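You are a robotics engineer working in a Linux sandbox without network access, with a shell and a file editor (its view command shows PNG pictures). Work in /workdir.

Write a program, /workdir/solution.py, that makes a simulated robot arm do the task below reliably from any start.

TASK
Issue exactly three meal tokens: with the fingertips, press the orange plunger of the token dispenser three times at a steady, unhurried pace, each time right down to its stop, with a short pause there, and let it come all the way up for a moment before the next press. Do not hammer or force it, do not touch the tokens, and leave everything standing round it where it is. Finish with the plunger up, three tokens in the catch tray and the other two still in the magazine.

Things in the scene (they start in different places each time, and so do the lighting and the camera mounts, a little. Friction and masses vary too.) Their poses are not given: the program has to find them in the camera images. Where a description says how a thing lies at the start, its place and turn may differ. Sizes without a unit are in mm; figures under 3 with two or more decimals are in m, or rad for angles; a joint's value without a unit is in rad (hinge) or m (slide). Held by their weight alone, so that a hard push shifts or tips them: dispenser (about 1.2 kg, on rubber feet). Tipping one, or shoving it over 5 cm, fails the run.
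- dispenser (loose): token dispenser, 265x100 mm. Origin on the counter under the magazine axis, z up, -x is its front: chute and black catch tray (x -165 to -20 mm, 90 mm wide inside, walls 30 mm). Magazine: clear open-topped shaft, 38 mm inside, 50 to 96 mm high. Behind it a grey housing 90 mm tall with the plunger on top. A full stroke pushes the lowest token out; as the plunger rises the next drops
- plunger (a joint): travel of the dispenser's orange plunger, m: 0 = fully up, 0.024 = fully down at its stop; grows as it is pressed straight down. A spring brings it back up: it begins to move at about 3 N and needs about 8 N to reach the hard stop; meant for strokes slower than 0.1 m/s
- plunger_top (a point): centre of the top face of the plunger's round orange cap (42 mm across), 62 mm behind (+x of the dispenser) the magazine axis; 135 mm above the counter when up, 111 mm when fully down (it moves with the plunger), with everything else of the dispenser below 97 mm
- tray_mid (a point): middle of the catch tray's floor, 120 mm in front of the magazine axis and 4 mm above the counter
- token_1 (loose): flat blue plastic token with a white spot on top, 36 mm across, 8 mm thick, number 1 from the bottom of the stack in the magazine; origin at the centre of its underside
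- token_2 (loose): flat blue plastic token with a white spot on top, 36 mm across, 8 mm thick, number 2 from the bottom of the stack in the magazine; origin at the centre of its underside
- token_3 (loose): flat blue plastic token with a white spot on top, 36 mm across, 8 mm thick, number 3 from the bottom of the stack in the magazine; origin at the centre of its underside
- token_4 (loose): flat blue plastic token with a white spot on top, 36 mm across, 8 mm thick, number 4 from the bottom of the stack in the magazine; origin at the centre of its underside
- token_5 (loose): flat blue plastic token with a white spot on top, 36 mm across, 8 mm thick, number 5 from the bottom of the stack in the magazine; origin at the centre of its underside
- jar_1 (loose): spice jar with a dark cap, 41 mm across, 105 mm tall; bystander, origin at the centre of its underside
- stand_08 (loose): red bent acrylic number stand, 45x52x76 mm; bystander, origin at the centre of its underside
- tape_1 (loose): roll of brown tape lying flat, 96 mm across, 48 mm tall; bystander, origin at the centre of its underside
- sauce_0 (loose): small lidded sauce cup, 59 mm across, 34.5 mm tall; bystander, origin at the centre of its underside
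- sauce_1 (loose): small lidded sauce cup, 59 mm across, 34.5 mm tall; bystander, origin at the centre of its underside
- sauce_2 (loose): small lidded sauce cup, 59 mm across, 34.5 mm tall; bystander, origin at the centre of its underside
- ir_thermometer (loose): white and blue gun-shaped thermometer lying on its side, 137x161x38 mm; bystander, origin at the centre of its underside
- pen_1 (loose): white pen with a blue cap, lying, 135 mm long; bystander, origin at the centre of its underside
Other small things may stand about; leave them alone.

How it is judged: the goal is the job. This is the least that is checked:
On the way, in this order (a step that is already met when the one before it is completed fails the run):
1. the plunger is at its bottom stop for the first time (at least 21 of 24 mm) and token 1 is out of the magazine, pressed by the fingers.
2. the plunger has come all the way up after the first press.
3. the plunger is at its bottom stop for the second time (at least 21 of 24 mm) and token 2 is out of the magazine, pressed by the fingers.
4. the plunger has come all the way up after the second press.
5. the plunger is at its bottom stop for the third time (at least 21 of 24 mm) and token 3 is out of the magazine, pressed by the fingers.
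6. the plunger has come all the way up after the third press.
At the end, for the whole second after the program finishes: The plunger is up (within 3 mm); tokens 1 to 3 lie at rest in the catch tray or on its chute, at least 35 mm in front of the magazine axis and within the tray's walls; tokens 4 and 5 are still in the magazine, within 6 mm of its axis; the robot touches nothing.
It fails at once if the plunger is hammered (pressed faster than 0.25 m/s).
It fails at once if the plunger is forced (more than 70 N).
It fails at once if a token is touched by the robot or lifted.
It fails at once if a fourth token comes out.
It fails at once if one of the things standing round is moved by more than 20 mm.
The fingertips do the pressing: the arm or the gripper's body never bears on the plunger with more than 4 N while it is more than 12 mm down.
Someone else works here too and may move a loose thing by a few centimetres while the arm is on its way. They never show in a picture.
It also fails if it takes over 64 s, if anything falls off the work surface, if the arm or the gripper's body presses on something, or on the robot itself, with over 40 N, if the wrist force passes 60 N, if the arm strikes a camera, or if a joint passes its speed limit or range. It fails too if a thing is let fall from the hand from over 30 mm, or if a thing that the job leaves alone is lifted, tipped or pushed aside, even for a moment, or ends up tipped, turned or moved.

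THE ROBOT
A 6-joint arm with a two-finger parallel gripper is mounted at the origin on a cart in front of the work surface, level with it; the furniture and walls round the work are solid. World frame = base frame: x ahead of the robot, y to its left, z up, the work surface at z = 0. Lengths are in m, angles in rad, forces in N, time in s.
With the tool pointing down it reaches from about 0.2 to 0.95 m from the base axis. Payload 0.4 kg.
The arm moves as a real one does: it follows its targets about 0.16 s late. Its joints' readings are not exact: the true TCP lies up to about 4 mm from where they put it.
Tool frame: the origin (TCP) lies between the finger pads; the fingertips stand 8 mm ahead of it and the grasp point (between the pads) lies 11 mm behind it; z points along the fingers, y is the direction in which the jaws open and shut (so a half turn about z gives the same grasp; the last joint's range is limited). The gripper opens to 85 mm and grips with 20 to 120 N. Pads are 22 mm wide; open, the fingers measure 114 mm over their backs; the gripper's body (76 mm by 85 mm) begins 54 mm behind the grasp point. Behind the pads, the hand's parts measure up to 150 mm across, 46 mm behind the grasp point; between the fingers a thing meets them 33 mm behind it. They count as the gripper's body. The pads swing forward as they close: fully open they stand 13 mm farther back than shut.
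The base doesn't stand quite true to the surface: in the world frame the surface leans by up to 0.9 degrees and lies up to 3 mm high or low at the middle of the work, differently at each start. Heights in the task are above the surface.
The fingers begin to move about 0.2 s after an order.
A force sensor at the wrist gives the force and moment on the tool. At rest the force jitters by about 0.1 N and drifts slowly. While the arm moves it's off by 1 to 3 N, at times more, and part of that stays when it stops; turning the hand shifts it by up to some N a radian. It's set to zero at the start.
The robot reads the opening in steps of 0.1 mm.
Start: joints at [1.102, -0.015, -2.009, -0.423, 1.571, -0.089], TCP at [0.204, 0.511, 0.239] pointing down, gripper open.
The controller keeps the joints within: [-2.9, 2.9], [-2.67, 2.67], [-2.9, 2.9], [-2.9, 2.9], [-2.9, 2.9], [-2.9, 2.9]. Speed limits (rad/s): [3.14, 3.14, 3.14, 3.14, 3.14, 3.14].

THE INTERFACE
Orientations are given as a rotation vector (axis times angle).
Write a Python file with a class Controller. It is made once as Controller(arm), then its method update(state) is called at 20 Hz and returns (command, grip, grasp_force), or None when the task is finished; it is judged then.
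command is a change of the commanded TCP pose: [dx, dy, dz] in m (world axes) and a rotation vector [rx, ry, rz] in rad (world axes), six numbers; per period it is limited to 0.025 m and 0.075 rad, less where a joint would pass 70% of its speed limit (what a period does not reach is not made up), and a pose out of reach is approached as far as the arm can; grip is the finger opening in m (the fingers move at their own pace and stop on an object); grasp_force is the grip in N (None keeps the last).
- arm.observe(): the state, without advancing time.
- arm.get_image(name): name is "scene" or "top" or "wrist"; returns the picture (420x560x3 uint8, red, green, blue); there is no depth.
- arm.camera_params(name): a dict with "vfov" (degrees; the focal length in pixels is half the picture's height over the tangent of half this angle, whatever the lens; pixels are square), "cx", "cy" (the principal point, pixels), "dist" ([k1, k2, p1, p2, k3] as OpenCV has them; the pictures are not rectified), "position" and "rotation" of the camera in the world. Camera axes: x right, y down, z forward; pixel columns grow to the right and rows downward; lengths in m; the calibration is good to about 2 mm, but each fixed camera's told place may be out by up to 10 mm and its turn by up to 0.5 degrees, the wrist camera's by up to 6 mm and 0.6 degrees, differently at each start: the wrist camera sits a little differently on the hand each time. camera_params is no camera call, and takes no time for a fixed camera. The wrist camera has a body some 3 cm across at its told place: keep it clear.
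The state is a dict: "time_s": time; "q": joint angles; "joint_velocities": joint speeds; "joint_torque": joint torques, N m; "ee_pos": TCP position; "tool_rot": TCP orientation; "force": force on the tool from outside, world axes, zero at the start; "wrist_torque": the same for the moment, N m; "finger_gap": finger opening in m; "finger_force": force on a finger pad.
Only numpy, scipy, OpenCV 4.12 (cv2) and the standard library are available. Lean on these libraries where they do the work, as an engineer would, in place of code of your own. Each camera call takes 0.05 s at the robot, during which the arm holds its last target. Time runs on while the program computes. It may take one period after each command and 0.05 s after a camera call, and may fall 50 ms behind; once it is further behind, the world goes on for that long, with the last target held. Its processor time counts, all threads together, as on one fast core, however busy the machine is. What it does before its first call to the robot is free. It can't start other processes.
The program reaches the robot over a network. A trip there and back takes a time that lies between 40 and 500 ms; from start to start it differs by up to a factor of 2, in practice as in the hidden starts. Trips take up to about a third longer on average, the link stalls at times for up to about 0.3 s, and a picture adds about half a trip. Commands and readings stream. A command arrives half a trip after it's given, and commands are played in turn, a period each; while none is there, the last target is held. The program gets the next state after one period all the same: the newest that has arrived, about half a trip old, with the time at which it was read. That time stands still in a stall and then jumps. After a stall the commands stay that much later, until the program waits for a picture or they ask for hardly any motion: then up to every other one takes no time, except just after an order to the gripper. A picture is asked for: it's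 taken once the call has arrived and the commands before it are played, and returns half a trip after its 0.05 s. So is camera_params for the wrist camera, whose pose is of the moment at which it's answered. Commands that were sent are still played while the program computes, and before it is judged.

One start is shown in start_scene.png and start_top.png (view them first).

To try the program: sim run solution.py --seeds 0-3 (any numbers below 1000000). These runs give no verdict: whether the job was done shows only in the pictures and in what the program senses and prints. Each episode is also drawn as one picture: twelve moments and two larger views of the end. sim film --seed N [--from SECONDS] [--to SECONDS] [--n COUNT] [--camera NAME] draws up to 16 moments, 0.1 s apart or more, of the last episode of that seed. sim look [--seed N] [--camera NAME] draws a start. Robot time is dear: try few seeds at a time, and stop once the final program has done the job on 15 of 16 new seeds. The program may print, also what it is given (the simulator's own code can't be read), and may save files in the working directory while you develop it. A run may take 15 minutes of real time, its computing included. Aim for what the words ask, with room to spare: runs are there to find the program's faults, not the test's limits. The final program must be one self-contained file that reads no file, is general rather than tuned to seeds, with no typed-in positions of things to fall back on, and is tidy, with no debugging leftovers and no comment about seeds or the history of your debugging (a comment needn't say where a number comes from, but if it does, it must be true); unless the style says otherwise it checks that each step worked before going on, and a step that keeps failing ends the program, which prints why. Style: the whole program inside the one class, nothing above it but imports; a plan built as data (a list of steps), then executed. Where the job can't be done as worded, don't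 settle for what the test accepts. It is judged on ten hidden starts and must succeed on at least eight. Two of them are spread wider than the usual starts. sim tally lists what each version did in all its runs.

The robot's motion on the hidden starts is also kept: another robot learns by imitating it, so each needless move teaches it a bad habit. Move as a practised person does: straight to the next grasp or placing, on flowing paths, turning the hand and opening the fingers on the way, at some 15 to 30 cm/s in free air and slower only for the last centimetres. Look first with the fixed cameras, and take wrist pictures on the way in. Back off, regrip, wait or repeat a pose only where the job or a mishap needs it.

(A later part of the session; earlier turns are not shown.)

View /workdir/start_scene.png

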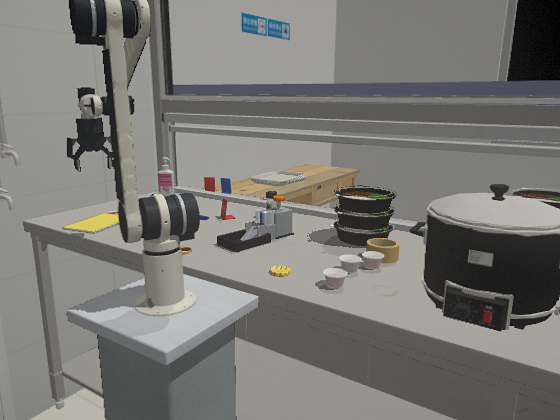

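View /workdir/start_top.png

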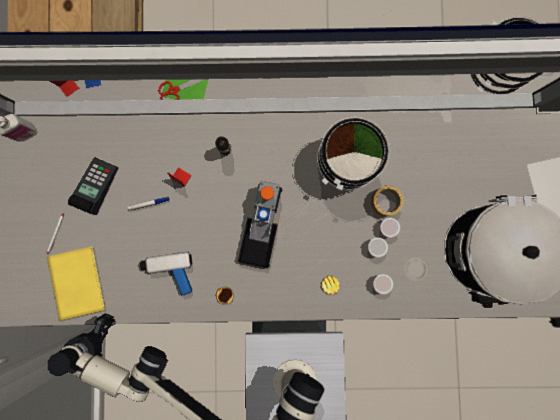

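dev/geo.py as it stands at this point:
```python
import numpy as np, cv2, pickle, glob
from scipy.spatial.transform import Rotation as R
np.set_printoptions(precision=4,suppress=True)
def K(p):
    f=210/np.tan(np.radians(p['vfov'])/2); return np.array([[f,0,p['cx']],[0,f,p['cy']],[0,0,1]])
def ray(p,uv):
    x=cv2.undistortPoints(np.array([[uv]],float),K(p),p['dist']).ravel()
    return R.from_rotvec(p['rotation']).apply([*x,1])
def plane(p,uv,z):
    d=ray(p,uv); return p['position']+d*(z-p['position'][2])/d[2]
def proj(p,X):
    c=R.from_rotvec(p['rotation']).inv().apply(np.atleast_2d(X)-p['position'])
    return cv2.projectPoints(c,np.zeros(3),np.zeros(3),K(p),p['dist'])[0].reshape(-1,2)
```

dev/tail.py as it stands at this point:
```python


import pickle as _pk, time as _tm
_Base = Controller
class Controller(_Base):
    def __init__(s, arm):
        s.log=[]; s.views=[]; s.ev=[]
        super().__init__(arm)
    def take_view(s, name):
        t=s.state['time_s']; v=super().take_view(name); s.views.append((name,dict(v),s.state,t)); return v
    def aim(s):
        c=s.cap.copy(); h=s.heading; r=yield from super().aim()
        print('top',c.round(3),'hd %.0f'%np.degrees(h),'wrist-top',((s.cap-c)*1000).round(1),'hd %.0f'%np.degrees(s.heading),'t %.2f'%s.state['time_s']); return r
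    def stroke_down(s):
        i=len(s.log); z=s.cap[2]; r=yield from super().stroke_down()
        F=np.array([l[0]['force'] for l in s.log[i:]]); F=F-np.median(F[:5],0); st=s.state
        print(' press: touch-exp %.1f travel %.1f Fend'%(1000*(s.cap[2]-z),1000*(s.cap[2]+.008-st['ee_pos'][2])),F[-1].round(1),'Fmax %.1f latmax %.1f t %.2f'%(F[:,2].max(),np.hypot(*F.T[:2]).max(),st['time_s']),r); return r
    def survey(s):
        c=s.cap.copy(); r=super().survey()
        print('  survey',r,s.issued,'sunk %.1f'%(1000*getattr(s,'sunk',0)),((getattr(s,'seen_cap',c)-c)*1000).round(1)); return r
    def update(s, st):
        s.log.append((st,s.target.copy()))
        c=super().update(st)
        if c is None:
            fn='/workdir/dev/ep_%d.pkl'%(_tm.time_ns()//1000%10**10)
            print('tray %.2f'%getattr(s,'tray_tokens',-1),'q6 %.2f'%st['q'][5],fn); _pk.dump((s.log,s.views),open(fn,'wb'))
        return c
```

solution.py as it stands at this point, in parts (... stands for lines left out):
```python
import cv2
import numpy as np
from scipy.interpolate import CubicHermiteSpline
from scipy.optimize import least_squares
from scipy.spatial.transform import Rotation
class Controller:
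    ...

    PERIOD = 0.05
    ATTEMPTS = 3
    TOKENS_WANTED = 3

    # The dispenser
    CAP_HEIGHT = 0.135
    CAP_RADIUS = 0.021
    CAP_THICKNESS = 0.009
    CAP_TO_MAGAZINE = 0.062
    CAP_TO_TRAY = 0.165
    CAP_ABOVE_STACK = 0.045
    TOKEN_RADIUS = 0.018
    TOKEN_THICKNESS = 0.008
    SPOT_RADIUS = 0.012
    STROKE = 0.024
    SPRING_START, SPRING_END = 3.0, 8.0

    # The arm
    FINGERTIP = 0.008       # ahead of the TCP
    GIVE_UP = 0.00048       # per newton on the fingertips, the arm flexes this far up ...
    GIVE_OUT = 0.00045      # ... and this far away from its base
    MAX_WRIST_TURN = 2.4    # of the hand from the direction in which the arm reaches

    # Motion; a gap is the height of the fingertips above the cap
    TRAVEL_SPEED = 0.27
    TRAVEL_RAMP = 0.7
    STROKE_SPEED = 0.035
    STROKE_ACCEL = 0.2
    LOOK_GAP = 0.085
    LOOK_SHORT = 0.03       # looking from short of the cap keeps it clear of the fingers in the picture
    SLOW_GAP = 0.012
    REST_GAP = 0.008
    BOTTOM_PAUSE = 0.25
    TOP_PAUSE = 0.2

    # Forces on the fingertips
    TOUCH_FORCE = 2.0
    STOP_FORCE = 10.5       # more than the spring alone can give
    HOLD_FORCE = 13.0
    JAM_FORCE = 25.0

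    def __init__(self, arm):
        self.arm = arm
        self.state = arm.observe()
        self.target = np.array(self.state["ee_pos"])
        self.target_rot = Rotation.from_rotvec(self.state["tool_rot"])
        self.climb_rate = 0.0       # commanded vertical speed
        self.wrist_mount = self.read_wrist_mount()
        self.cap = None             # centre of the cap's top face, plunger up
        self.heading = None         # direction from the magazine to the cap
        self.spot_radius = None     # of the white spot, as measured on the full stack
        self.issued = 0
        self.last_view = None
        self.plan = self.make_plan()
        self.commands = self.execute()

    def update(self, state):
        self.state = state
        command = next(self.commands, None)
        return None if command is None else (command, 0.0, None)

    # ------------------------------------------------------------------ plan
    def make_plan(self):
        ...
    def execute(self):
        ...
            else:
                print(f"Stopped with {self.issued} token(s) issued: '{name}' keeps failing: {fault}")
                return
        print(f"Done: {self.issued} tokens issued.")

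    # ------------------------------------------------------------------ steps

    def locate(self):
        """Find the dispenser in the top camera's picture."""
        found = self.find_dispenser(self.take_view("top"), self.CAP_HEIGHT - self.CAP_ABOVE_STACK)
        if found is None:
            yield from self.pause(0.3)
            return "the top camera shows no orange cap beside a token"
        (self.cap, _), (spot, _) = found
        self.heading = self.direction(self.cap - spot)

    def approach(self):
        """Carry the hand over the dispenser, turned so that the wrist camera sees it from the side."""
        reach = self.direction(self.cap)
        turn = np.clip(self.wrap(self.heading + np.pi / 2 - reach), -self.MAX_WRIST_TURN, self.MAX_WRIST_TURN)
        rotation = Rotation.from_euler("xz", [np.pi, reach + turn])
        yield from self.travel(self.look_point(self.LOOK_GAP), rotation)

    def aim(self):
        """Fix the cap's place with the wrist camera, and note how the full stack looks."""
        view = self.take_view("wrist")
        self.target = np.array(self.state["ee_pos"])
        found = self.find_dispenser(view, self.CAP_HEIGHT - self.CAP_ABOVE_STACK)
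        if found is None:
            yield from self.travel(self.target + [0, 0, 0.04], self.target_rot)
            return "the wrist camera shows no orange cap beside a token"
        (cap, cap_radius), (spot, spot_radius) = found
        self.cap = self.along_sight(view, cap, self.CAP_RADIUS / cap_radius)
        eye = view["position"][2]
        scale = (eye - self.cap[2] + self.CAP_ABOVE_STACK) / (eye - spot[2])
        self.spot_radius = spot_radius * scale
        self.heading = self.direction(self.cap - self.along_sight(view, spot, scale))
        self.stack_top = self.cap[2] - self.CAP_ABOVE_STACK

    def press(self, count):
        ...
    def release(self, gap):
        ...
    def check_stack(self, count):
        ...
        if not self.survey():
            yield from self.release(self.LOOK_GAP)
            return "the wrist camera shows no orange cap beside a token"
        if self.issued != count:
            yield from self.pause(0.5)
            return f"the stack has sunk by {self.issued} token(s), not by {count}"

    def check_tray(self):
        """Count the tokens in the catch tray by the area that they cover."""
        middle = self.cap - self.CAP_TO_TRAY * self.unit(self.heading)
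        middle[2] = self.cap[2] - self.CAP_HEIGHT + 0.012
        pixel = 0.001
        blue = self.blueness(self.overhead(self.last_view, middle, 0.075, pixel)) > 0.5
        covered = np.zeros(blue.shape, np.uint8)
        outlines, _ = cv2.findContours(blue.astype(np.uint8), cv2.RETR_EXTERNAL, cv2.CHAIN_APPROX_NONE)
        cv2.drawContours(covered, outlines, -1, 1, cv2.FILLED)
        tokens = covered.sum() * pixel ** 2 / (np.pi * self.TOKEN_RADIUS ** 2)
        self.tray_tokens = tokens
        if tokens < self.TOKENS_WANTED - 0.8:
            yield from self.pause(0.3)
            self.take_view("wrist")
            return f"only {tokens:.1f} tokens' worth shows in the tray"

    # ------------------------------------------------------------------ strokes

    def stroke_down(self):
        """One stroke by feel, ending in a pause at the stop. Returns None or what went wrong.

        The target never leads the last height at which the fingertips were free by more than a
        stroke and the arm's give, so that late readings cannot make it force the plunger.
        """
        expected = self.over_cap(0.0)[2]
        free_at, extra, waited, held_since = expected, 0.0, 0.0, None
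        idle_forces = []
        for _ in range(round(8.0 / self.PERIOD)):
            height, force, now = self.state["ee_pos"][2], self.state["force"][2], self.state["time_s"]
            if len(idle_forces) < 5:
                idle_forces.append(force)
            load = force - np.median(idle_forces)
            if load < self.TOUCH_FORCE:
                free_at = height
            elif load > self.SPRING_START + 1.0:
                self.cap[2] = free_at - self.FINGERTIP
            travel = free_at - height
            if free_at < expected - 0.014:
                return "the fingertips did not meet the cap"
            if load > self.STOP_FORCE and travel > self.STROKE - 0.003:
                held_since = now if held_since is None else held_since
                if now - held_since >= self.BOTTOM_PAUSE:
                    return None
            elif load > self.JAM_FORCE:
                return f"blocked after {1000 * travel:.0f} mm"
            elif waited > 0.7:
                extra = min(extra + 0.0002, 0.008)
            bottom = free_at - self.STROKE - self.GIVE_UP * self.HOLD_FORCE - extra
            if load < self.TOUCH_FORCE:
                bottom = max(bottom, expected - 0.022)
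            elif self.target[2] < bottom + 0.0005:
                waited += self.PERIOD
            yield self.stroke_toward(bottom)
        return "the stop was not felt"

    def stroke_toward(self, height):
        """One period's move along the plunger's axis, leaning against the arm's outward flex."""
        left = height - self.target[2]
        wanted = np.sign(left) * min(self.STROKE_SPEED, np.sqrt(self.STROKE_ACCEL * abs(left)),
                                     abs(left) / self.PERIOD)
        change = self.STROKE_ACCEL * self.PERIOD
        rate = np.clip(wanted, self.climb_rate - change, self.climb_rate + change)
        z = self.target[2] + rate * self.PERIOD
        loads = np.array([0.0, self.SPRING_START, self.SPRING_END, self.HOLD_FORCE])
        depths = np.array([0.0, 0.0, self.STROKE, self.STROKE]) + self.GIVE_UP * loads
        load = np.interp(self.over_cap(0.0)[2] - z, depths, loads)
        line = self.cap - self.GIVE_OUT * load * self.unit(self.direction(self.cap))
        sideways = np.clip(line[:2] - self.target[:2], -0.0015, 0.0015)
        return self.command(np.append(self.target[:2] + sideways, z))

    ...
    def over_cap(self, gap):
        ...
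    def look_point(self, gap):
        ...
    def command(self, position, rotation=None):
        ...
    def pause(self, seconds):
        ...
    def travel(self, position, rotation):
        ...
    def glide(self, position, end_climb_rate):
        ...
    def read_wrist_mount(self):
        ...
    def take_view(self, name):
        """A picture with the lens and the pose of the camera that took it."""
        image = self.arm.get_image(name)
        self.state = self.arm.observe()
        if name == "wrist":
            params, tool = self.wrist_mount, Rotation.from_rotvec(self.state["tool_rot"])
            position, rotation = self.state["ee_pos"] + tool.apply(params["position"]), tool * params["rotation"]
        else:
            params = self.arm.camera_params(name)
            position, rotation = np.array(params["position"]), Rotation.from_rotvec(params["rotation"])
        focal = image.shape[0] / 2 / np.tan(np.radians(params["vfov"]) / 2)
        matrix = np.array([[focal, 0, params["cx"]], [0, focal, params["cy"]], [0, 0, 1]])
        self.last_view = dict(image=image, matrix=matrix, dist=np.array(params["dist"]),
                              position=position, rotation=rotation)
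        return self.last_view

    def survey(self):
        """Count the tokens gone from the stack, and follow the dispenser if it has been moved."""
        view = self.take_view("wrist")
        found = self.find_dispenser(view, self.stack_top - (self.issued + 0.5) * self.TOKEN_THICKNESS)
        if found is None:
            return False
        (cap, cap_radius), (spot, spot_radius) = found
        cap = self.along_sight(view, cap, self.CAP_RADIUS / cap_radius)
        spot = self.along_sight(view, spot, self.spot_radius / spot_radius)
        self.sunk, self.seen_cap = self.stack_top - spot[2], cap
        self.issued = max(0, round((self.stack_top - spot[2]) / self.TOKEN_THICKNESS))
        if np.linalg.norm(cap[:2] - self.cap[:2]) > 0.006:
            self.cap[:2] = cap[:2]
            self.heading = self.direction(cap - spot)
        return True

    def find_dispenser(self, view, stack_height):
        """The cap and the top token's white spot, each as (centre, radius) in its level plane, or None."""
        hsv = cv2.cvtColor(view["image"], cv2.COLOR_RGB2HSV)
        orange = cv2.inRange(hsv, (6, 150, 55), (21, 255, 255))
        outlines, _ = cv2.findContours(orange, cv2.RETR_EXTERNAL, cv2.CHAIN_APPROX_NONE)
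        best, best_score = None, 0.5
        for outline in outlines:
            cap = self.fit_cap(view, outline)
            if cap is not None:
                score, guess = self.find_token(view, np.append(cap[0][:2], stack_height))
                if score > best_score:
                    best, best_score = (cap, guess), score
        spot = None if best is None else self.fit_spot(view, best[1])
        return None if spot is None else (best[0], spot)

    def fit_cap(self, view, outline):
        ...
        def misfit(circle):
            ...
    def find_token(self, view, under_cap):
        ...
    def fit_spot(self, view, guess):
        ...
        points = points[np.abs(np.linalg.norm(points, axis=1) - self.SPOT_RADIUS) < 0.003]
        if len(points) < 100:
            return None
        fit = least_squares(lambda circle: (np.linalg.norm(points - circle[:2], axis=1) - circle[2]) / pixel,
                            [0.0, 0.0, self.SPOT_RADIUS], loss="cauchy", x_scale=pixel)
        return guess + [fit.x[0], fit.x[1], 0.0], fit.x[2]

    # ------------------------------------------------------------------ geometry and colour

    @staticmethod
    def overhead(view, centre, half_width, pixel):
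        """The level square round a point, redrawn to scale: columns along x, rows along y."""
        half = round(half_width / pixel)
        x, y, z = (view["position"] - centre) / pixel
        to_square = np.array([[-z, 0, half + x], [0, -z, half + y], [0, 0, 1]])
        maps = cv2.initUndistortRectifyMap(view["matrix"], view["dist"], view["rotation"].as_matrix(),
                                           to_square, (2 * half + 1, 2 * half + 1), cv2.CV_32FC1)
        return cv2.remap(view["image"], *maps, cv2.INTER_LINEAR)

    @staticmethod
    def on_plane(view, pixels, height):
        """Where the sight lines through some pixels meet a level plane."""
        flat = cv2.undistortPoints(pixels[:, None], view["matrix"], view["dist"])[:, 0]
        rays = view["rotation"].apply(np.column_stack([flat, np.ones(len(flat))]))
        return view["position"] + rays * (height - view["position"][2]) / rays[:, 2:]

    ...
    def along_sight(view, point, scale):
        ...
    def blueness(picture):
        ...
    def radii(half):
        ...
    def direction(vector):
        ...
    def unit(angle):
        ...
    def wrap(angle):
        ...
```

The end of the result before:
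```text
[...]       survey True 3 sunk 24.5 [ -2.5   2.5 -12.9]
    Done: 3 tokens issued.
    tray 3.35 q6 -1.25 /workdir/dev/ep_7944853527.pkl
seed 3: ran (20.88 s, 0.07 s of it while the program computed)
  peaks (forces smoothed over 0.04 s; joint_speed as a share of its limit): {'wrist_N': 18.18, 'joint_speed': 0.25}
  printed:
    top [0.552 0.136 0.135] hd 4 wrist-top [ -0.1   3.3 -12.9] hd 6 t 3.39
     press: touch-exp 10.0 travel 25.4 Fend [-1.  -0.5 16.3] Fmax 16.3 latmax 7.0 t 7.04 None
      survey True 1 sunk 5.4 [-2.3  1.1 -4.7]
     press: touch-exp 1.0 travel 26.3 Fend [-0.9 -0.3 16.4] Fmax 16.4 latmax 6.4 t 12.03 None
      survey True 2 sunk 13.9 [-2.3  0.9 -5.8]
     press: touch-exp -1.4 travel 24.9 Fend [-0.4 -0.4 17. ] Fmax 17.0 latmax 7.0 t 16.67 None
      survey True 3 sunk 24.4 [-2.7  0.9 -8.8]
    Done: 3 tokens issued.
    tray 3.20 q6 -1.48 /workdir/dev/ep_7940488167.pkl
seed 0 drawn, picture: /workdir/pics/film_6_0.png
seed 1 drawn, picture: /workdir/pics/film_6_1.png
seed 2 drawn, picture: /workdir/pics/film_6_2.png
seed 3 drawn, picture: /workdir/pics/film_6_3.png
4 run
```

```bash
cd /workdir/dev; cat > ep.py <<'E'
import sys,re
from geo import *
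fs=re.findall(r'/workdir/dev/ep_\d+.pkl',open(sys.argv[1]).read())
rows=[]
for f in fs:
    log,views=pickle.load(open(f,'rb'))
    w=[v[1]['image'] for v in views if v[0]=='wrist']
    rows.append(np.hstack([w[0],w[1],w[-2],w[-1]]))
    for n,v,s,t in views[:2]: print(n,'%.2f %.2f'%(t,s['time_s']),s['ee_pos'],s['joint_velocities'].round(3))
    T=R.from_rotvec(s['tool_rot']); print('mount',T.inv().apply(v['position']-s['ee_pos']))
cv2.imwrite('../m.png',cv2.resize(np.vstack(rows),None,fx=.8,fy=.8,interpolation=cv2.INTER_AREA)[...,::-1])
if len(sys.argv)>2:
    log,views=pickle.load(open(fs[int(sys.argv[2])],'rb'))
    for s,p in log[50:260:2]: print('%.2f'%s['time_s'],(p*1000).round(1),(s['ee_pos']*1000).round(1),s['force'].round(1))
E
python3 ep.py r1.txt 1
```

View /workdir/m.png

```text
top 0.10 0.42 [0.2019 0.5093 0.2367] [ 0.001 -0.    -0.     0.    -0.001  0.   ]
wrist 2.98 3.32 [0.5334 0.1306 0.2304] [-0.001  0.011  0.013 -0.     0.006 -0.008]
mount [ 0.0794  0.0134 -0.1354]
top 0.12 0.51 [0.2021 0.5107 0.2387] [-0.001  0.001  0.     0.002 -0.     0.001]
wrist 3.36 3.75 [0.6364 0.1102 0.2292] [ 0.001  0.016  0.012  0.004  0.006 -0.01 ]
mount [ 0.0794  0.0134 -0.1354]
top 0.12 0.53 [0.2029 0.5089 0.2367] [ 0.    -0.002  0.001 -0.    -0.001  0.   ]
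wrist 3.38 3.79 [0.5477 0.0324 0.2305] [ 0.002  0.012  0.012 -0.001  0.003 -0.007]
mount [ 0.0794  0.0134 -0.1354]
top 0.12 0.50 [0.2049 0.5095 0.2387] [ 0.     0.001 -0.001  0.001 -0.001  0.   ]
wrist 3.00 3.39 [0.5206 0.1352 0.2289] [-0.002  0.015  0.009 -0.003  0.004 -0.012]
mount [ 0.0794  0.0134 -0.1354]
3.01 [621.6 123.1 228.3] [557.6 183.6 232. ] [ 0.4  2.2 -0. ]
3.11 [630.1 115.2 228.1] [577.5 165.6 231.9] [ 1.7  1.5 -0.2]
3.20 [634.  111.6 228. ] [594.7 148.8 231.6] [ 2.3  2.3 -0.7]
3.31 [635.  110.7 228. ] [612.6 130.  231.1] [ 1.6  1.1 -0.2]
3.80 [636.7 110.1 228.6] [636.6 110.3 229.1] [ 1.5  2.6 -0.2]
3.90 [638.6 109.6 223.8] [636.7 110.5 228.9] [ 1.1  2.7 -0.1]
4.00 [642.1 108.7 215.3] [636.8 110.7 228.8] [ 1.3  2.7 -0.1]
4.10 [646.6 107.5 204. ] [636.9 110.8 228.5] [ 1.1  2.6 -0.1]
4.20 [651.7 106.1 191.1] [637.7 111.3 226. ] [1.1 2.1 0.3]
4.30 [657.  104.7 177.5] [640.5 112.3 220.7] [1.3 2.8 0.5]
4.40 [661.8 103.4 164.3] [644.8 111.2 212.3] [1.1 2.5 1. ]
4.50 [665.9 102.3 152.6] [650.  108.8 201.2] [1.5 2.7 1. ]
4.60 [668.7 101.6 143.4] [654.8 106.8 187.7] [1.8 2.1 0.7]
4.70 [669.7 101.3 137.8] [659.4 105.  173.8] [ 1.7  1.8 -0.4]
4.80 [669.7 101.3 134.7] [663.6 103.5 160.8] [1.6 2.5 0.3]
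4.90 [669.7 101.3 131.5] [666.9 102.3 149.8] [ 1.3  2.5 -0. ]
5.00 [669.7 101.3 128. ] [669.1 101.1 142. ] [1.1 2.  0.2]
5.10 [668.5 101.1 124.5] [670.2 100.4 137.4] [-1.6  2.5  3.1]
5.20 [667.  100.9 121. ] [670.7 100.4 134.6] [-2.7  2.2  4.8]
5.30 [666.7 100.8 117.5] [670.7 100.4 131.2] [-3.5  1.5  5.5]
5.40 [666.4 100.8 114. ] [670.5 100.5 127.9] [-2.3  1.3  5.8]
5.50 [665.9 100.7 111.1] [670.3 100.4 125.4] [-0.1  1.9  6.4]
5.60 [664.3 100.5 109.3] [670.2 100.4 123. ] [0.7 2.5 6.7]
5.70 [663.9 100.4 108.9] [670.2 100.4 120.1] [1.1 2.2 7.2]
5.80 [663.9 100.4 108.9] [670.1 100.4 117.3] [2.2 2.3 7.7]
5.90 [663.9 100.4 108.9] [669.9 100.4 115.8] [4.2 2.7 7.9]
6.00 [663.9 100.4 108.9] [669.8 100.3 115.2] [5.2 2.5 7.9]
6.10 [663.9 100.4 108.9] [669.6 100.3 114.9] [5.6 2.6 7.9]
6.20 [663.9 100.4 108.9] [669.6 100.3 114.9] [5.4 2.8 8. ]
6.30 [663.9 100.4 108.9] [669.6 100.3 114.9] [5.4 2.7 7.9]
6.40 [663.9 100.4 108.5] [669.6 100.3 114.9] [5.3 2.6 8. ]
6.50 [663.9 100.4 108.1] [669.6 100.3 114.9] [5.3 2.7 8. ]
6.60 [663.9 100.4 107.7] [669.6 100.3 114.9] [5.4 2.8 7.9]
6.70 [663.9 100.4 107.3] [669.6 100.3 114.8] [5.1 2.5 8.1]
6.80 [663.9 100.4 106.9] [669.7 100.3 114.6] [4.  2.6 9.3]
6.90 [663.9 100.4 106.5] [669.8 100.3 114.6] [ 2.5  2.5 11. ]
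7.00 [663.9 100.4 106.5] [669.8 100.3 114.5] [ 1.2  2.4 12.5]
7.10 [663.9 100.4 106.5] [669.9 100.3 114.5] [-0.2  2.1 13.9]
7.20 [663.9 100.4 107. ] [669.9 100.3 114.5] [-1.7  1.9 15.4]
7.30 [664.5 100.5 109.5] [669.9 100.3 114.4] [-2.   1.9 15.4]
7.40 [666.3 100.8 113. ] [669.9 100.3 114.4] [-1.8  1.9 15.7]
7.50 [666.6 100.8 116.5] [669.9 100.4 114.4] [-1.9  1.8 15.8]
7.60 [666.9 100.9 120. ] [669.9 100.3 114.4] [-0.2  2.1 16. ]
7.70 [667.2 100.9 123.5] [669.8 100.3 114.6] [ 3.   2.3 10.5]
7.80 [667.5 100.9 127. ] [669.7 100.3 115.5] [5.3 2.4 7.7]
7.90 [667.8 101.  130.5] [669.7 100.4 118. ] [5.4 2.6 6.4]
8.00 [668.1 101.  134. ] [669.8 100.4 120.9] [5.6 2.8 6. ]
8.10 [668.4 101.1 137.5] [669.8 100.4 123.9] [5.4 2.7 5.3]
8.20 [669.7 101.3 141. ] [669.8 100.4 126.9] [6.1 3.2 4.3]
8.30 [669.7 101.3 144.3] [669.1 100.4 129.9] [5.  2.8 4.2]
8.40 [669.7 101.3 146.4] [668.8 100.4 133.2] [5.  2.1 3.5]
8.50 [669.7 101.3 147.2] [669.  100.5 136.2] [3.7 1.3 2.6]
8.60 [669.7 101.3 147.2] [668.8 101.  139.2] [1.4 2.8 0.4]
8.70 [669.7 101.3 147.2] [667.7 102.5 140.5] [ 1.2  2.3 -0.4]
9.19 [669.7 101.3 147.2] [669.7 103.  146.3] [1.4 2.3 0.2]
9.28 [669.7 101.3 147.2] [669.9 102.4 146.5] [ 1.4  2.6 -0. ]
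9.38 [669.7 101.3 147.2] [670.  102.  146.5] [1.1 2.4 0. ]
9.49 [669.7 101.3 147.2] [670.1 101.8 146.6] [ 1.3  2.6 -0. ]
9.58 [669.7 101.3 147.2] [670.1 101.7 146.6] [1.2 2.5 0. ]
10.08 [669.7 101.3 145.7] [670.1 101.7 146.6] [1.4 2.5 0.2]
10.18 [669.7 101.3 142.4] [670.1 101.7 146.6] [1.3 2.6 0.1]
10.28 [669.5 101.3 138.9] [670.1 101.7 146.6] [ 1.4  2.5 -0. ]
10.38 [668.2 101.1 135.4] [670.1 101.7 146.6] [ 1.3  2.5 -0. ]
10.48 [667.9 101.  131.9] [671.3 101.8 147.3] [1.6 2.5 0.8]
10.58 [667.6 101.  128.4] [672.  101.9 145.2] [1.8 2.6 0.4]
10.68 [667.3 100.9 124.9] [670.7 101.8 140.6] [1.1 2.  0.3]
10.78 [667.  100.9 121.4] [670.3 101.7 136.9] [0.2 2.6 4. ]
10.88 [666.6 100.8 117.9] [670.1 101.7 133.5] [2.  2.3 4.7]
10.98 [666.3 100.8 114.5] [670.  101.7 129.9] [3.4 2.5 5.6]
11.08 [665.4 100.6 111.9] [669.9 101.7 126.5] [3.4 2.7 6.5]
11.18 [664.  100.4 110.4] [669.8 101.7 123.4] [3.8 2.6 6.8]
11.28 [663.9 100.4 110.3] [669.8 101.6 120.3] [3.8 2.8 7.2]
11.38 [663.9 100.4 110.3] [669.7 101.6 117.7] [5.5 2.7 7.6]
11.48 [663.9 100.4 110.3] [669.5 101.6 116.5] [7.5 3.  7.7]
11.58 [663.9 100.4 110.3] [669.4 101.6 116.2] [8.7 3.3 7.5]
11.68 [663.9 100.4 110.3] [669.2 101.5 115.9] [7.2 2.9 7. ]
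11.78 [663.9 100.4 110.3] [669.1 101.5 115.8] [8.2 3.3 7.4]
11.88 [663.9 100.4 110.3] [669.1 101.5 115.8] [7.7 3.2 7.4]
11.98 [663.9 100.4 109.9] [669.1 101.5 115.8] [7.9 3.  7.3]
12.08 [663.9 100.4 109.5] [669.1 101.5 115.8] [7.9 2.9 7.4]
12.18 [663.9 100.4 109.1] [669.1 101.5 115.8] [7.8 3.  7.4]
12.28 [663.9 100.4 108.7] [669.1 101.5 115.6] [7.7 3.1 7.6]
12.38 [663.9 100.4 108.3] [669.1 101.5 115.4] [7.6 2.9 7.7]
12.48 [663.9 100.4 107.9] [669.1 101.5 115. ] [7.3 3.  8.1]
12.58 [663.9 100.4 107.5] [669.2 101.5 114.6] [6.9 3.2 8.8]
12.68 [663.9 100.4 107.1] [669.3 101.5 114.6] [ 5.1  2.8 10.7]
12.78 [663.9 100.4 107.1] [669.3 101.5 114.5] [ 3.6  2.7 12.2]
12.88 [663.9 100.4 107.1] [669.4 101.5 114.5] [ 2.3  2.4 13.6]
12.98 [663.9 100.4 107.6] [669.4 101.5 114.5] [ 1.   2.2 14.9]
13.08 [663.9 100.4 110.1] [669.4 101.5 114.5] [ 0.4  2.2 15.4]
13.18 [666.2 100.8 113.6] [669.4 101.5 114.5] [ 0.4  2.2 15.4]
13.28 [666.5 100.8 117.1] [669.4 101.5 114.5] [ 0.4  2.2 15.5]
13.38 [666.8 100.8 120.6] [669.4 101.5 114.5] [ 2.4  2.6 15.2]
13.48 [667.1 100.9 124.1] [669.2 101.5 114.6] [6.  2.8 9.6]
13.58 [667.4 100.9 127.6] [669.2 101.5 115.7] [7.1 3.1 7.2]
13.68 [667.7 101.  131.1] [669.3 101.5 118.2] [7.6 3.1 6.2]
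13.78 [668.  101.  134.6] [669.3 101.5 121.1] [7.3 3.2 5.5]
13.88 [668.3 101.1 138.1] [669.1 101.5 123.9] [6.9 2.9 4.9]
13.98 [669.7 101.3 141.6] [668.9 101.5 126.6] [6.1 3.2 4.7]
14.08 [669.7 101.3 145. ] [668.3 101.4 129.5] [5.6 3.  4. ]
14.18 [669.7 101.3 147.4] [668.1 101.4 133.1] [5.5 2.7 3.8]
14.28 [669.7 101.3 148.6] [668.3 101.5 136.3] [2.7 2.6 2.9]
14.38 [669.7 101.3 148.6] [668.3 101.4 139.1] [1.4 2.4 0.9]
14.48 [669.7 101.3 148.6] [667.9 101.  141.3] [ 0.9  2.7 -0.7]
14.97 [669.7 101.3 147.1] [669.9 101.8 147.7] [1.4 2.4 0.1]
```

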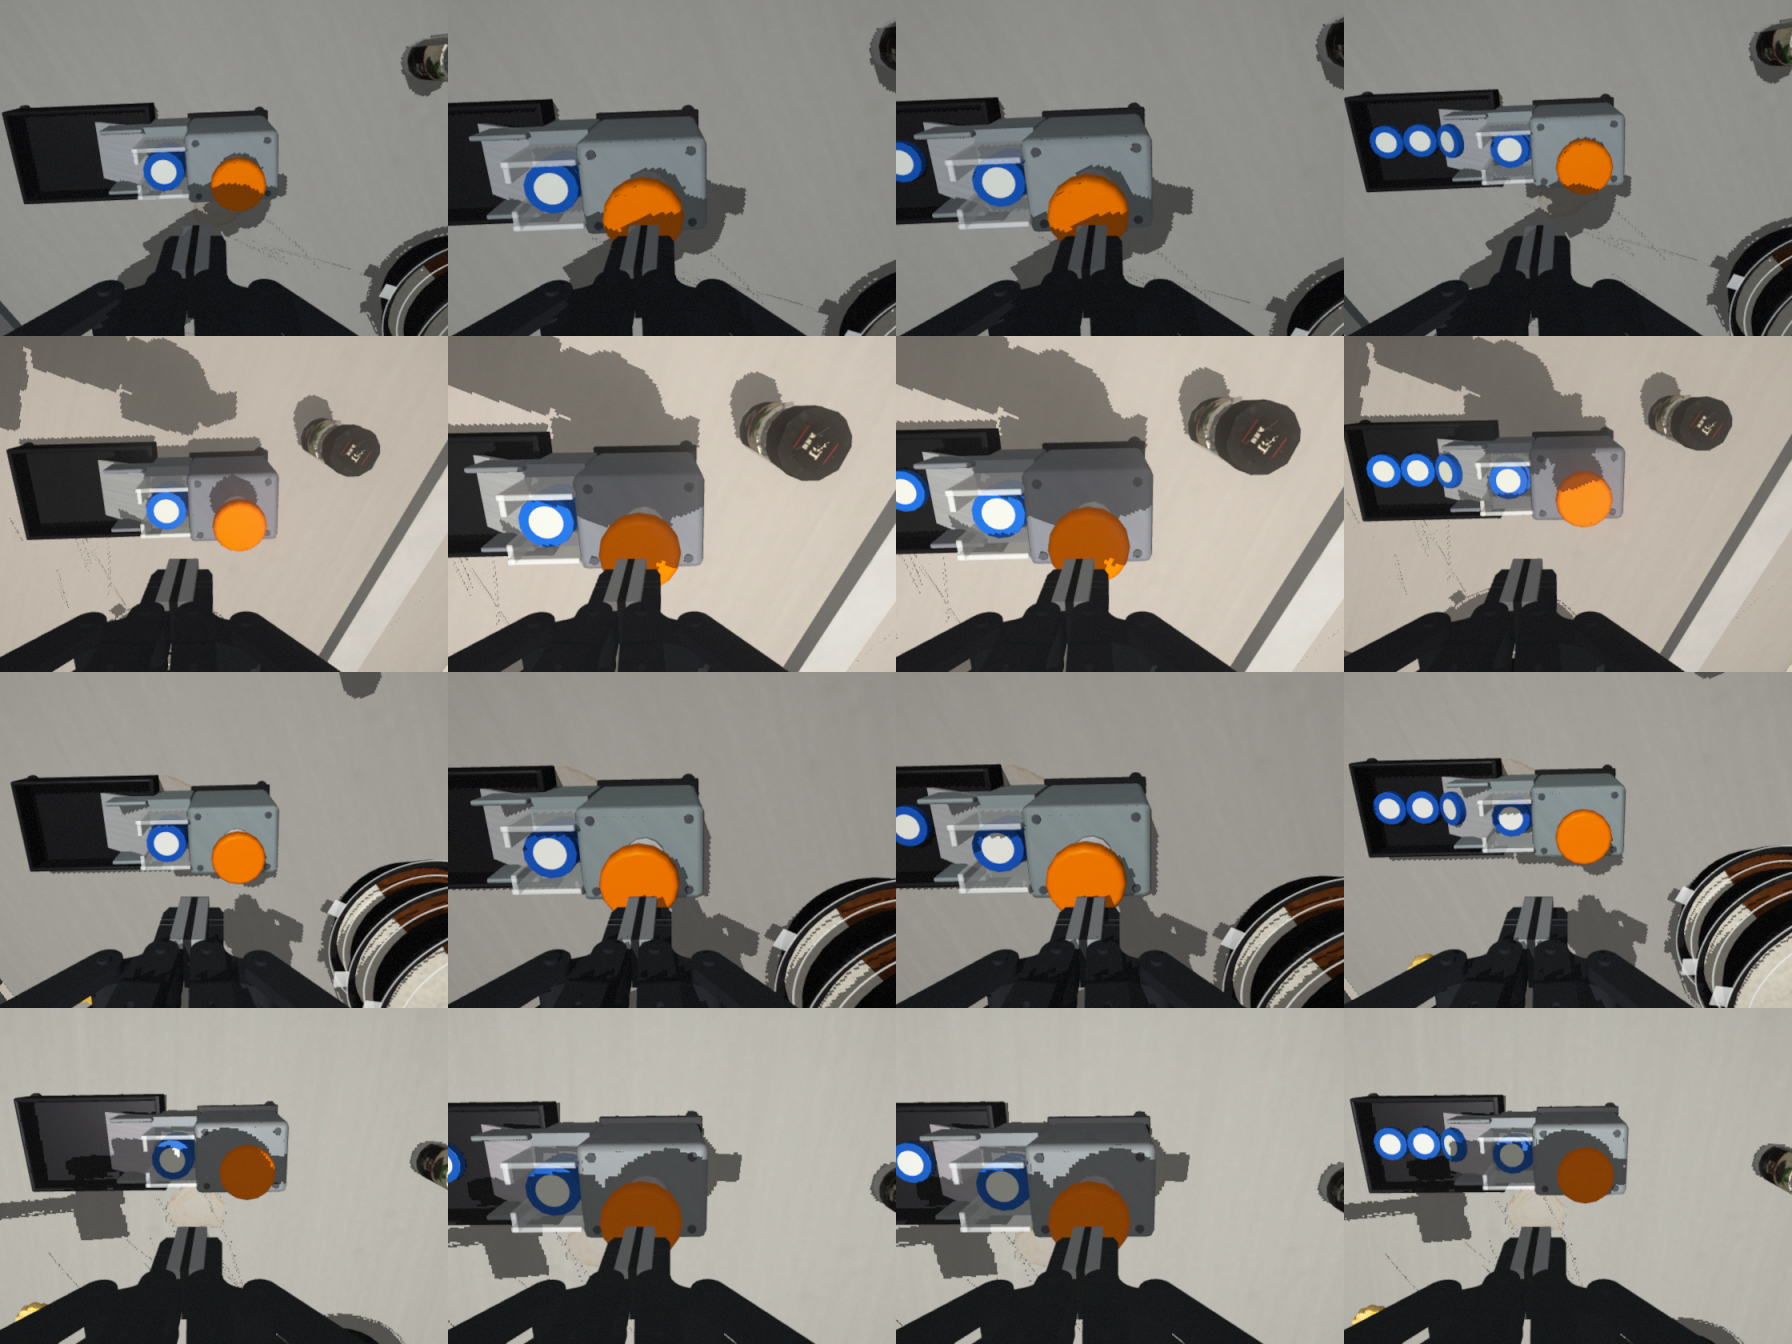

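```bash
cd /workdir/dev; cat > cal.py <<'E'
import sys,re; sys.path.insert(0,'/workdir')
from geo import *
from solution import Controller as C
c=C.__new__(C)
for f in re.findall(r'/workdir/dev/ep_\d+.pkl',open(sys.argv[1]).read()):
    log,views=pickle.load(open(f,'rb'))
    t=np.array([s['time_s'] for s,p in log]);X=np.array([s['ee_pos'] for s,p in log]);F=np.array([s['force'] for s,p in log]);P=np.array([p for s,p in log])
    zs=X[:,2].min(); cap=zs+.024-.008; print('reach %.3f cap z %.4f'%(np.hypot(*X[-40,:2]),cap))
    for n,v,s,_ in views[1:]:
        (cp,r),(sp,sr)=c.find_dispenser(v,.08); e=v['position'][2]
        print('   depth %.3f r_cap %.2f'%(e-cap,1000*r*(e-cap)/(e-.135)),'spot z rel cap %.1f'%(1000*(c.along_sight(v,sp,.012/sr)[2]-cap)))
    # compliance, delay fitted
    u=X[-40]*[1,1,0];u/=np.linalg.norm(u)
    k=np.where((X[:,2]<zs+.001))[0]; best=None
    top=np.where((abs(X[:,2]-(zs+.033))<.003)&(np.r_[1,abs(np.diff(X[:,2]))]<1e-4))[0]
    F0=np.median(F[top],0); 
    for d in np.arange(.2,.7,.02):
        Pd=np.c_[[np.interp(t-d,t,P[:,i]) for i in range(3)]].T
        D=(X-Pd)*1000; D=D-np.median(D[top],0); A=np.c_[(F-F0)@u,(F-F0)[:,2]][k]; B=np.c_[D@u,D[:,2]][k]
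        M,res,*_=np.linalg.lstsq(A,B,rcond=None)
        if best is None or res.sum()<best[0]: best=(res.sum(),d,M,np.median(((X-Pd)*1000)[top],0))
    print('  ',best[0]/len(k),best[1],best[2].ravel(),best[3])
E
python3 cal.py r1.txt
```

```text
reach 0.561 cap z 0.1357
   depth 0.231 r_cap 20.23 spot z rel cap -56.1
   depth 0.154 r_cap 20.47 spot z rel cap -60.2
   depth 0.153 r_cap 20.47 spot z rel cap -68.5
   depth 0.230 r_cap 20.26 spot z rel cap -80.6
   0.29419283381771144 0.3999999999999999 [0.3392 0.2824 0.3606 0.4314] [ 0.5603 -0.0031  0.243 ]
reach 0.677 cap z 0.1304
   depth 0.234 r_cap 19.93 spot z rel cap -55.7
   depth 0.151 r_cap 20.21 spot z rel cap -59.7
   depth 0.152 r_cap 20.10 spot z rel cap -60.2
   depth 0.153 r_cap 20.19 spot z rel cap -68.0
   depth 0.229 r_cap 20.10 spot z rel cap -78.6
   0.7924238810789085 0.4399999999999999 [0.3194 0.2583 0.384  0.5413] [ 0.3358  0.501  -0.5422]
reach 0.565 cap z 0.1315
   depth 0.235 r_cap 19.93 spot z rel cap -58.9
   depth 0.154 r_cap 20.06 spot z rel cap -64.0
   depth 0.154 r_cap 20.01 spot z rel cap -72.3
   depth 0.230 r_cap 20.01 spot z rel cap -83.1
   0.555723601422987 0.4399999999999999 [0.3201 0.251  0.3738 0.4392] [ 0.5512 -0.1162  0.2979]
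reach 0.570 cap z 0.1306
   depth 0.234 r_cap 20.26 spot z rel cap -56.0
   depth 0.152 r_cap 20.55 spot z rel cap -60.5
   depth 0.153 r_cap 20.54 spot z rel cap -69.0
   depth 0.229 r_cap 20.31 spot z rel cap -80.0
   0.3403532018421352 0.41999999999999993 [0.3719 0.3013 0.3728 0.4481] [ 0.5491  0.0836 -0.0484]
```

```bash
cd /workdir; python3 - <<'E'
import re
s=open('solution.py').read()
def rep(a,b):
    global s
    assert s.count(a)==1,a
    s=s.replace(a,b)
def between(a,b,new):
    global s
    i=s.index(a); j=s.index(b,i); s=s[:i]+new+s[j:]
rep("    CAP_RADIUS = 0.021\n","    CAP_RADIUS = 0.0202     # of its outline in a picture\n")
rep("SPOT_RADIUS = 0.012","SPOT_RADIUS = 0.01155   # of the white spot on a token")
rep("    CAP_TO_TRAY = 0.165\n","    CAP_TO_TRAY = 0.165\n    CAP_TO_CHUTE = 0.097\n")
between("    GIVE_UP =","    MAX_WRIST","""    GIVE_UP = 0.0008        # a newton on the fingertips flexes the arm this far up per metre of reach ...
    GIVE_OUT = 0.00035      # ... and this far away from its base
""")
rep("HOLD_FORCE = 13.0","HOLD_FORCE = 12.5")
rep("BOTTOM_PAUSE = 0.25","BOTTOM_PAUSE = 0.2")
rep("    STROKE_ACCEL = 0.2\n","    STROKE_ACCEL = 0.2\n    CREEP_SPEED = 0.002\n")
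between("        self.spot_radius = None","        self.plan =","""        self.full_stack = None      # height of the top token before the first press
        self.issued = 0
        self.idle_force = 0.0       # vertical force reading with the fingertips free
        self.view = None            # the latest picture
""")
between("    def locate(self)","    def approach",'''    def locate(self):
        """Find the dispenser in the top camera's picture."""
        found = self.find_dispenser(self.take_view("top"), self.CAP_HEIGHT - self.CAP_ABOVE_STACK)
        if found is None:
            yield from self.pause(0.3)
            return "the top camera shows no orange cap beside a token"
        (self.cap, _), (spot, _) = found
        self.heading = self.direction(self.cap - spot)

''')
between("    def aim(self)","    def press",'''    def aim(self):
        """Fix the cap's place and the height of the full stack with the wrist camera."""
        found = self.sight(self.CAP_HEIGHT - self.CAP_ABOVE_STACK)
        self.target = np.array(self.state["ee_pos"])
        if found is None:
            yield from self.travel(self.target + [0.0, 0.0, 0.04], self.target_rot)
            return "the wrist camera shows no orange cap beside a token"
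        self.cap, spot = found
        self.heading = self.direction(self.cap - spot)
        self.full_stack = spot[2]

''')
between("    def check_tray","    def stroke_toward",'''    def check_tray(self):
        """The latest picture must show the issued tokens in the catch tray or on its chute."""
        count = self.count_in_tray(self.view)
        if count != self.TOKENS_WANTED:
            yield from self.pause(0.3)
            self.take_view("wrist")
            return f"{count} token(s) show in the tray"

    # ------------------------------------------------------------------ strokes

    def stroke_down(self):
        """One stroke by feel, ending in a pause at the stop. Returns None or what went wrong.

        The readings come late, so the target is aimed a stroke and the arm's give below the
        height of the touch. From there it only creeps on until the stop is felt.
        """
        expected = self.over_cap(0.0)[2]
        free_at, loaded_at, held_since, creep = self.target[2], None, None, 0.0
        while creep < 0.012:
            height, now = self.state["ee_pos"][2], self.state["time_s"]
            load = self.state["force"][2] - self.idle_force
            if load < self.TOUCH_FORCE:
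                free_at, loaded_at = height, None
            elif loaded_at is None:
                loaded_at = height

            if loaded_at is None:
                if height < expected - 0.014:
                    return "the fingertips did not meet the cap"
                bottom = expected - self.STROKE
            else:
                touch = np.clip(expected, loaded_at, free_at)
                if load > self.SPRING_START + 1.0:
                    self.cap[2] = touch - self.FINGERTIP
                bottom = touch - self.STROKE - self.give_up() * self.HOLD_FORCE - creep
                if load > self.STOP_FORCE and touch - height > self.STROKE - 0.003:
                    held_since = now if held_since is None else held_since
                elif load > self.JAM_FORCE:
                    return f"blocked after {1000 * (touch - height):.0f} mm"

            if held_since is not None and now - held_since >= self.BOTTOM_PAUSE:
                self.cap[2] = height + self.STROKE - self.FINGERTIP
                return None
            if held_since is None and self.target[2] < bottom + 0.0005:
                creep += self.CREEP_SPEED * self.PERIOD
            yield self.stroke_toward(bottom)
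        return "the stop was not felt"

    def give_up(self):
        return self.GIVE_UP * np.linalg.norm(self.cap[:2])

''')
rep("+ self.GIVE_UP * loads","+ self.give_up() * loads")
rep("""        self.last_view = dict(image=image, matrix=matrix, dist=np.array(params["dist"]),
                              position=position, rotation=rotation)
        return self.last_view""","""        self.view = dict(image=image, matrix=matrix, dist=np.array(params["dist"]),
                         position=position, rotation=rotation)
        return self.view""")
between("    def survey","    def find_dispenser",'''    def sight(self, stack_height):
        """The cap and the top token in space, ranged by their sizes in a wrist picture, or None.

        The hand is free and still for the picture, so the force sensor is zeroed as well.
        """
        view = self.take_view("wrist")
        self.idle_force = self.state["force"][2]
        found = self.find_dispenser(view, stack_height)
        if found is None:
            return None
        eye = view["position"]
        return [eye + (centre - eye) * true_radius / radius
                for (centre, radius), true_radius in zip(found, (self.CAP_RADIUS, self.SPOT_RADIUS))]

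    def survey(self):
        """Count the tokens gone from the stack, and follow the dispenser if it has been moved."""
        found = self.sight(self.full_stack - (self.issued + 0.5) * self.TOKEN_THICKNESS)
        if found is None:
            return False
        cap, spot = found
        self.issued = max(0, round((self.full_stack - spot[2]) / self.TOKEN_THICKNESS))
        if np.linalg.norm(cap[:2] - self.cap[:2]) > 0.006:
            self.cap[:2] = cap[:2]
            self.heading = self.direction(cap - spot)
        return True

''')
between("    @staticmethod\n    def along_sight","    @staticmethod\n    def blueness","")
rep("    # ------------------------------------------------------------------ geometry and colour",'''    def count_in_tray(self, view):
        """How many white spots with a blue rim show in front of the magazine."""
        pixel = 0.001
        middle = self.cap - self.CAP_TO_TRAY * self.unit(self.heading)
        middle[2] += 1.5 * self.TOKEN_THICKNESS - self.CAP_HEIGHT
        blue = self.blueness(self.overhead(view, middle, 0.09, pixel)) > 0.4
        outlines, tree = cv2.findContours(blue.astype(np.uint8), cv2.RETR_CCOMP, cv2.CHAIN_APPROX_NONE)
        count = 0
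        for index, outline in enumerate(outlines):
            is_hole = tree[0, index, 3] >= 0
            if is_hole and cv2.contourArea(outline) > 0.25 * np.pi * (self.SPOT_RADIUS / pixel) ** 2:
                centre = middle + pixel * np.append(outline[:, 0].mean(axis=0) - len(blue) // 2, 0.0)
                count += int((self.cap - centre) @ self.unit(self.heading) > self.CAP_TO_CHUTE)
        return count

    # ------------------------------------------------------------------ geometry and colour''')
open('solution.py','w').write(s)

t=open('dev/tail.py').read()
i=t.index("    def survey"); j=t.index("    def update")
t=t[:i]+'''    def sight(s,h):
        c=s.cap.copy(); r=super().sight(h)
        if s.full_stack is not None: print('  sight',r and ('sunk %.1f'%(1000*(s.full_stack-r[1][2])),((r[0]-c)*1000).round(1).tolist()))
        return r
'''+t[j:]
t=t.replace("print('tray %.2f'%getattr(s,'tray_tokens',-1),","_Base.take_view(s,'top'); s.views[0][1]['end']=s.view['image']\n            print(")
open('dev/tail.py','w').write(t)
E
cat solution.py dev/tail.py > dbg.py; sim run dbg.py --seeds 4-9 | tee dev/r2.txt
```

```text
seed 4: ran (18.15 s)
  peaks (forces smoothed over 0.04 s; joint_speed as a share of its limit): {'wrist_N': 16.34, 'joint_speed': 0.17}
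  printed:
    top [ 0.685 -0.002  0.135] hd -22 wrist-top [  8.8  -3.6 -10.2] hd -21 t 3.98
     press: touch-exp 9.3 travel 24.0 Fend [ 1.3 -1.1 12. ] Fmax 12.0 latmax 4.6 t 6.63 None
      sight ('sunk 8.6', [-1.4, 0.3, -5.2])
     press: touch-exp -0.1 travel 24.0 Fend [-2.5  0.1 14.7] Fmax 14.7 latmax 2.5 t 10.23 None
      sight ('sunk 16.6', [-1.4, 0.6, -5.3])
     press: touch-exp -0.0 travel 24.0 Fend [-2.9 -0.1 15.5] Fmax 15.5 latmax 2.9 t 13.78 None
      sight ('sunk 24.1', [-3.1, 0.6, -9.2])
    Done: 3 tokens issued.
    q6 -1.25 /workdir/dev/ep_8162784535.pkl
seed 5: ran (18.33 s)
  peaks (forces smoothed over 0.04 s; joint_speed as a share of its limit): {'wrist_N': 18.26, 'joint_speed': 0.19}
  printed:
    top [0.655 0.054 0.135] hd -12 wrist-top [ 3.6  2.3 -9.2] hd -11 t 3.88
     press: touch-exp 5.7 travel 24.0 Fend [-4.6 -0.2 16.5] Fmax 16.5 latmax 4.6 t 6.43 None
      sight ('sunk 9.5', [-1.6, 0.3, -3.2])
     press: touch-exp 0.0 travel 24.0 Fend [-1.5  0.9 14.4] Fmax 14.4 latmax 2.9 t 10.14 None
      sight ('sunk 17.5', [-1.6, 0.4, -3.1])
     press: touch-exp 0.0 travel 24.0 Fend [-1.5  1.  14.5] Fmax 14.5 latmax 3.3 t 13.80 None
      sight ('sunk 22.8', [-2.5, 0.3, -5.4])
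    Done: 3 tokens issued.
    q6 -1.35 /workdir/dev/ep_8163869670.pkl
seed 6: ran (17.23 s)
  peaks (forces smoothed over 0.04 s; joint_speed as a share of its limit): {'wrist_N': 16.64, 'joint_speed': 0.21}
  printed:
    top [0.581 0.111 0.135] hd -6 wrist-top [1.2 0.4 1.6] hd -4 t 3.35
     press: touch-exp -1.9 travel 24.0 Fend [-4.6 -0.6 14.1] Fmax 14.1 latmax 4.6 t 5.95 None
      sight ('sunk 6.7', [-1.2, 0.9, 4.2])
     press: touch-exp -0.0 travel 24.0 Fend [-1.3 -0.5 13.9] Fmax 13.9 latmax 2.8 t 9.41 None
      sight ('sunk 14.7', [-1.1, 1.0, 4.3])
     press: touch-exp -0.0 travel 24.0 Fend [-2.2 -0.2 14.9] Fmax 14.9 latmax 3.2 t 12.93 None
      sight ('sunk 23.5', [-2.4, 0.5, 2.1])
    Done: 3 tokens issued.
    q6 -1.35 /workdir/dev/ep_8162501413.pkl
seed 7: ran (19.41 s)
  peaks (forces smoothed over 0.04 s; joint_speed as a share of its limit): {'wrist_N': 19.23, 'joint_speed': 0.18}
  printed:
    top [0.684 0.075 0.135] hd -15 wrist-top [-4.6 -2.1 -0.6] hd -12 t 4.08
     press: touch-exp 0.5 travel 24.0 Fend [-5.7 -0.2 16.9] Fmax 16.9 latmax 5.7 t 6.83 None
      sight ('sunk 6.9', [-1.8, 0.7, 1.9])
     press: touch-exp 0.1 travel 24.0 Fend [-1.4 -0.1 13.1] Fmax 13.1 latmax 2.8 t 10.78 None
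      sight ('sunk 14.8', [-1.8, 0.7, 1.7])
     press: touch-exp -0.0 travel 24.0 Fend [-1.5 -0.4 13.3] Fmax 13.3 latmax 3.2 t 14.68 None
      sight ('sunk 23.2', [-2.9, 0.5, -0.0])
    Done: 3 tokens issued.
    q6 -1.28 /workdir/dev/ep_8164992947.pkl
seed 8: ran (16.65 s)
  peaks (forces smoothed over 0.04 s; joint_speed as a share of its limit): {'wrist_N': 22.75, 'joint_speed': 0.28}
  printed:
    top [0.571 0.227 0.135] hd 15 wrist-top [-2.   0.4 -3.6] hd 17 t 2.99
     press: touch-exp 0.3 travel 24.0 Fend [-7.8 -3.  20.7] Fmax 20.7 latmax 8.4 t 5.59 None
      sight ('sunk 7.3', [-1.4, 0.3, 1.1])
     press: touch-exp 0.1 travel 24.0 Fend [-1.6 -0.3 15.4] Fmax 15.4 latmax 3.2 t 9.03 None
      sight ('sunk 15.0', [-1.3, 0.3, 1.2])
     press: touch-exp -0.0 travel 24.0 Fend [-2.9 -1.1 17. ] Fmax 17.0 latmax 3.1 t 12.41 None
      sight ('sunk 22.7', [-1.9, 0.1, 0.2])
    Done: 3 tokens issued.
    q6 -1.52 /workdir/dev/ep_8197885203.pkl
seed 9: ran (17.63 s)
  peaks (forces smoothed over 0.04 s; joint_speed as a share of its limit): {'wrist_N': 19.3, 'joint_speed': 0.25}
  printed:
    top [0.698 0.081 0.135] hd 14 wrist-top [-7.8 -4.6 -8.2] hd 14 t 3.79
     press: touch-exp 2.9 travel 24.0 Fend [-6.  -0.9 17.7] Fmax 17.7 latmax 6.0 t 6.34 None
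      sight ('sunk 9.8', [-1.4, -0.1, 0.7])
     press: touch-exp 0.0 travel 24.0 Fend [-3.2 -0.7 16.5] Fmax 16.5 latmax 3.3 t 9.82 None
      sight ('sunk 17.8', [-1.4, -0.1, 0.7])
     press: touch-exp 0.0 travel 24.0 Fend [-2.7 -0.6 15.8] Fmax 15.8 latmax 2.8 t 13.29 None
      sight ('sunk 22.8', [-2.4, 0.5, -2.2])
    Done: 3 tokens issued.
    q6 -1.79 /workdir/dev/ep_8199705022.pkl
seed 4 drawn, picture: /workdir/pics/film_12_4.png
seed 5 drawn, picture: /workdir/pics/film_12_5.png
seed 6 drawn, picture: /workdir/pics/film_12_6.png
seed 7 drawn, picture: /workdir/pics/film_12_7.png
seed 8 drawn, picture: /workdir/pics/film_12_8.png
seed 9 drawn, picture: /workdir/pics/film_12_9.png
6 run
```

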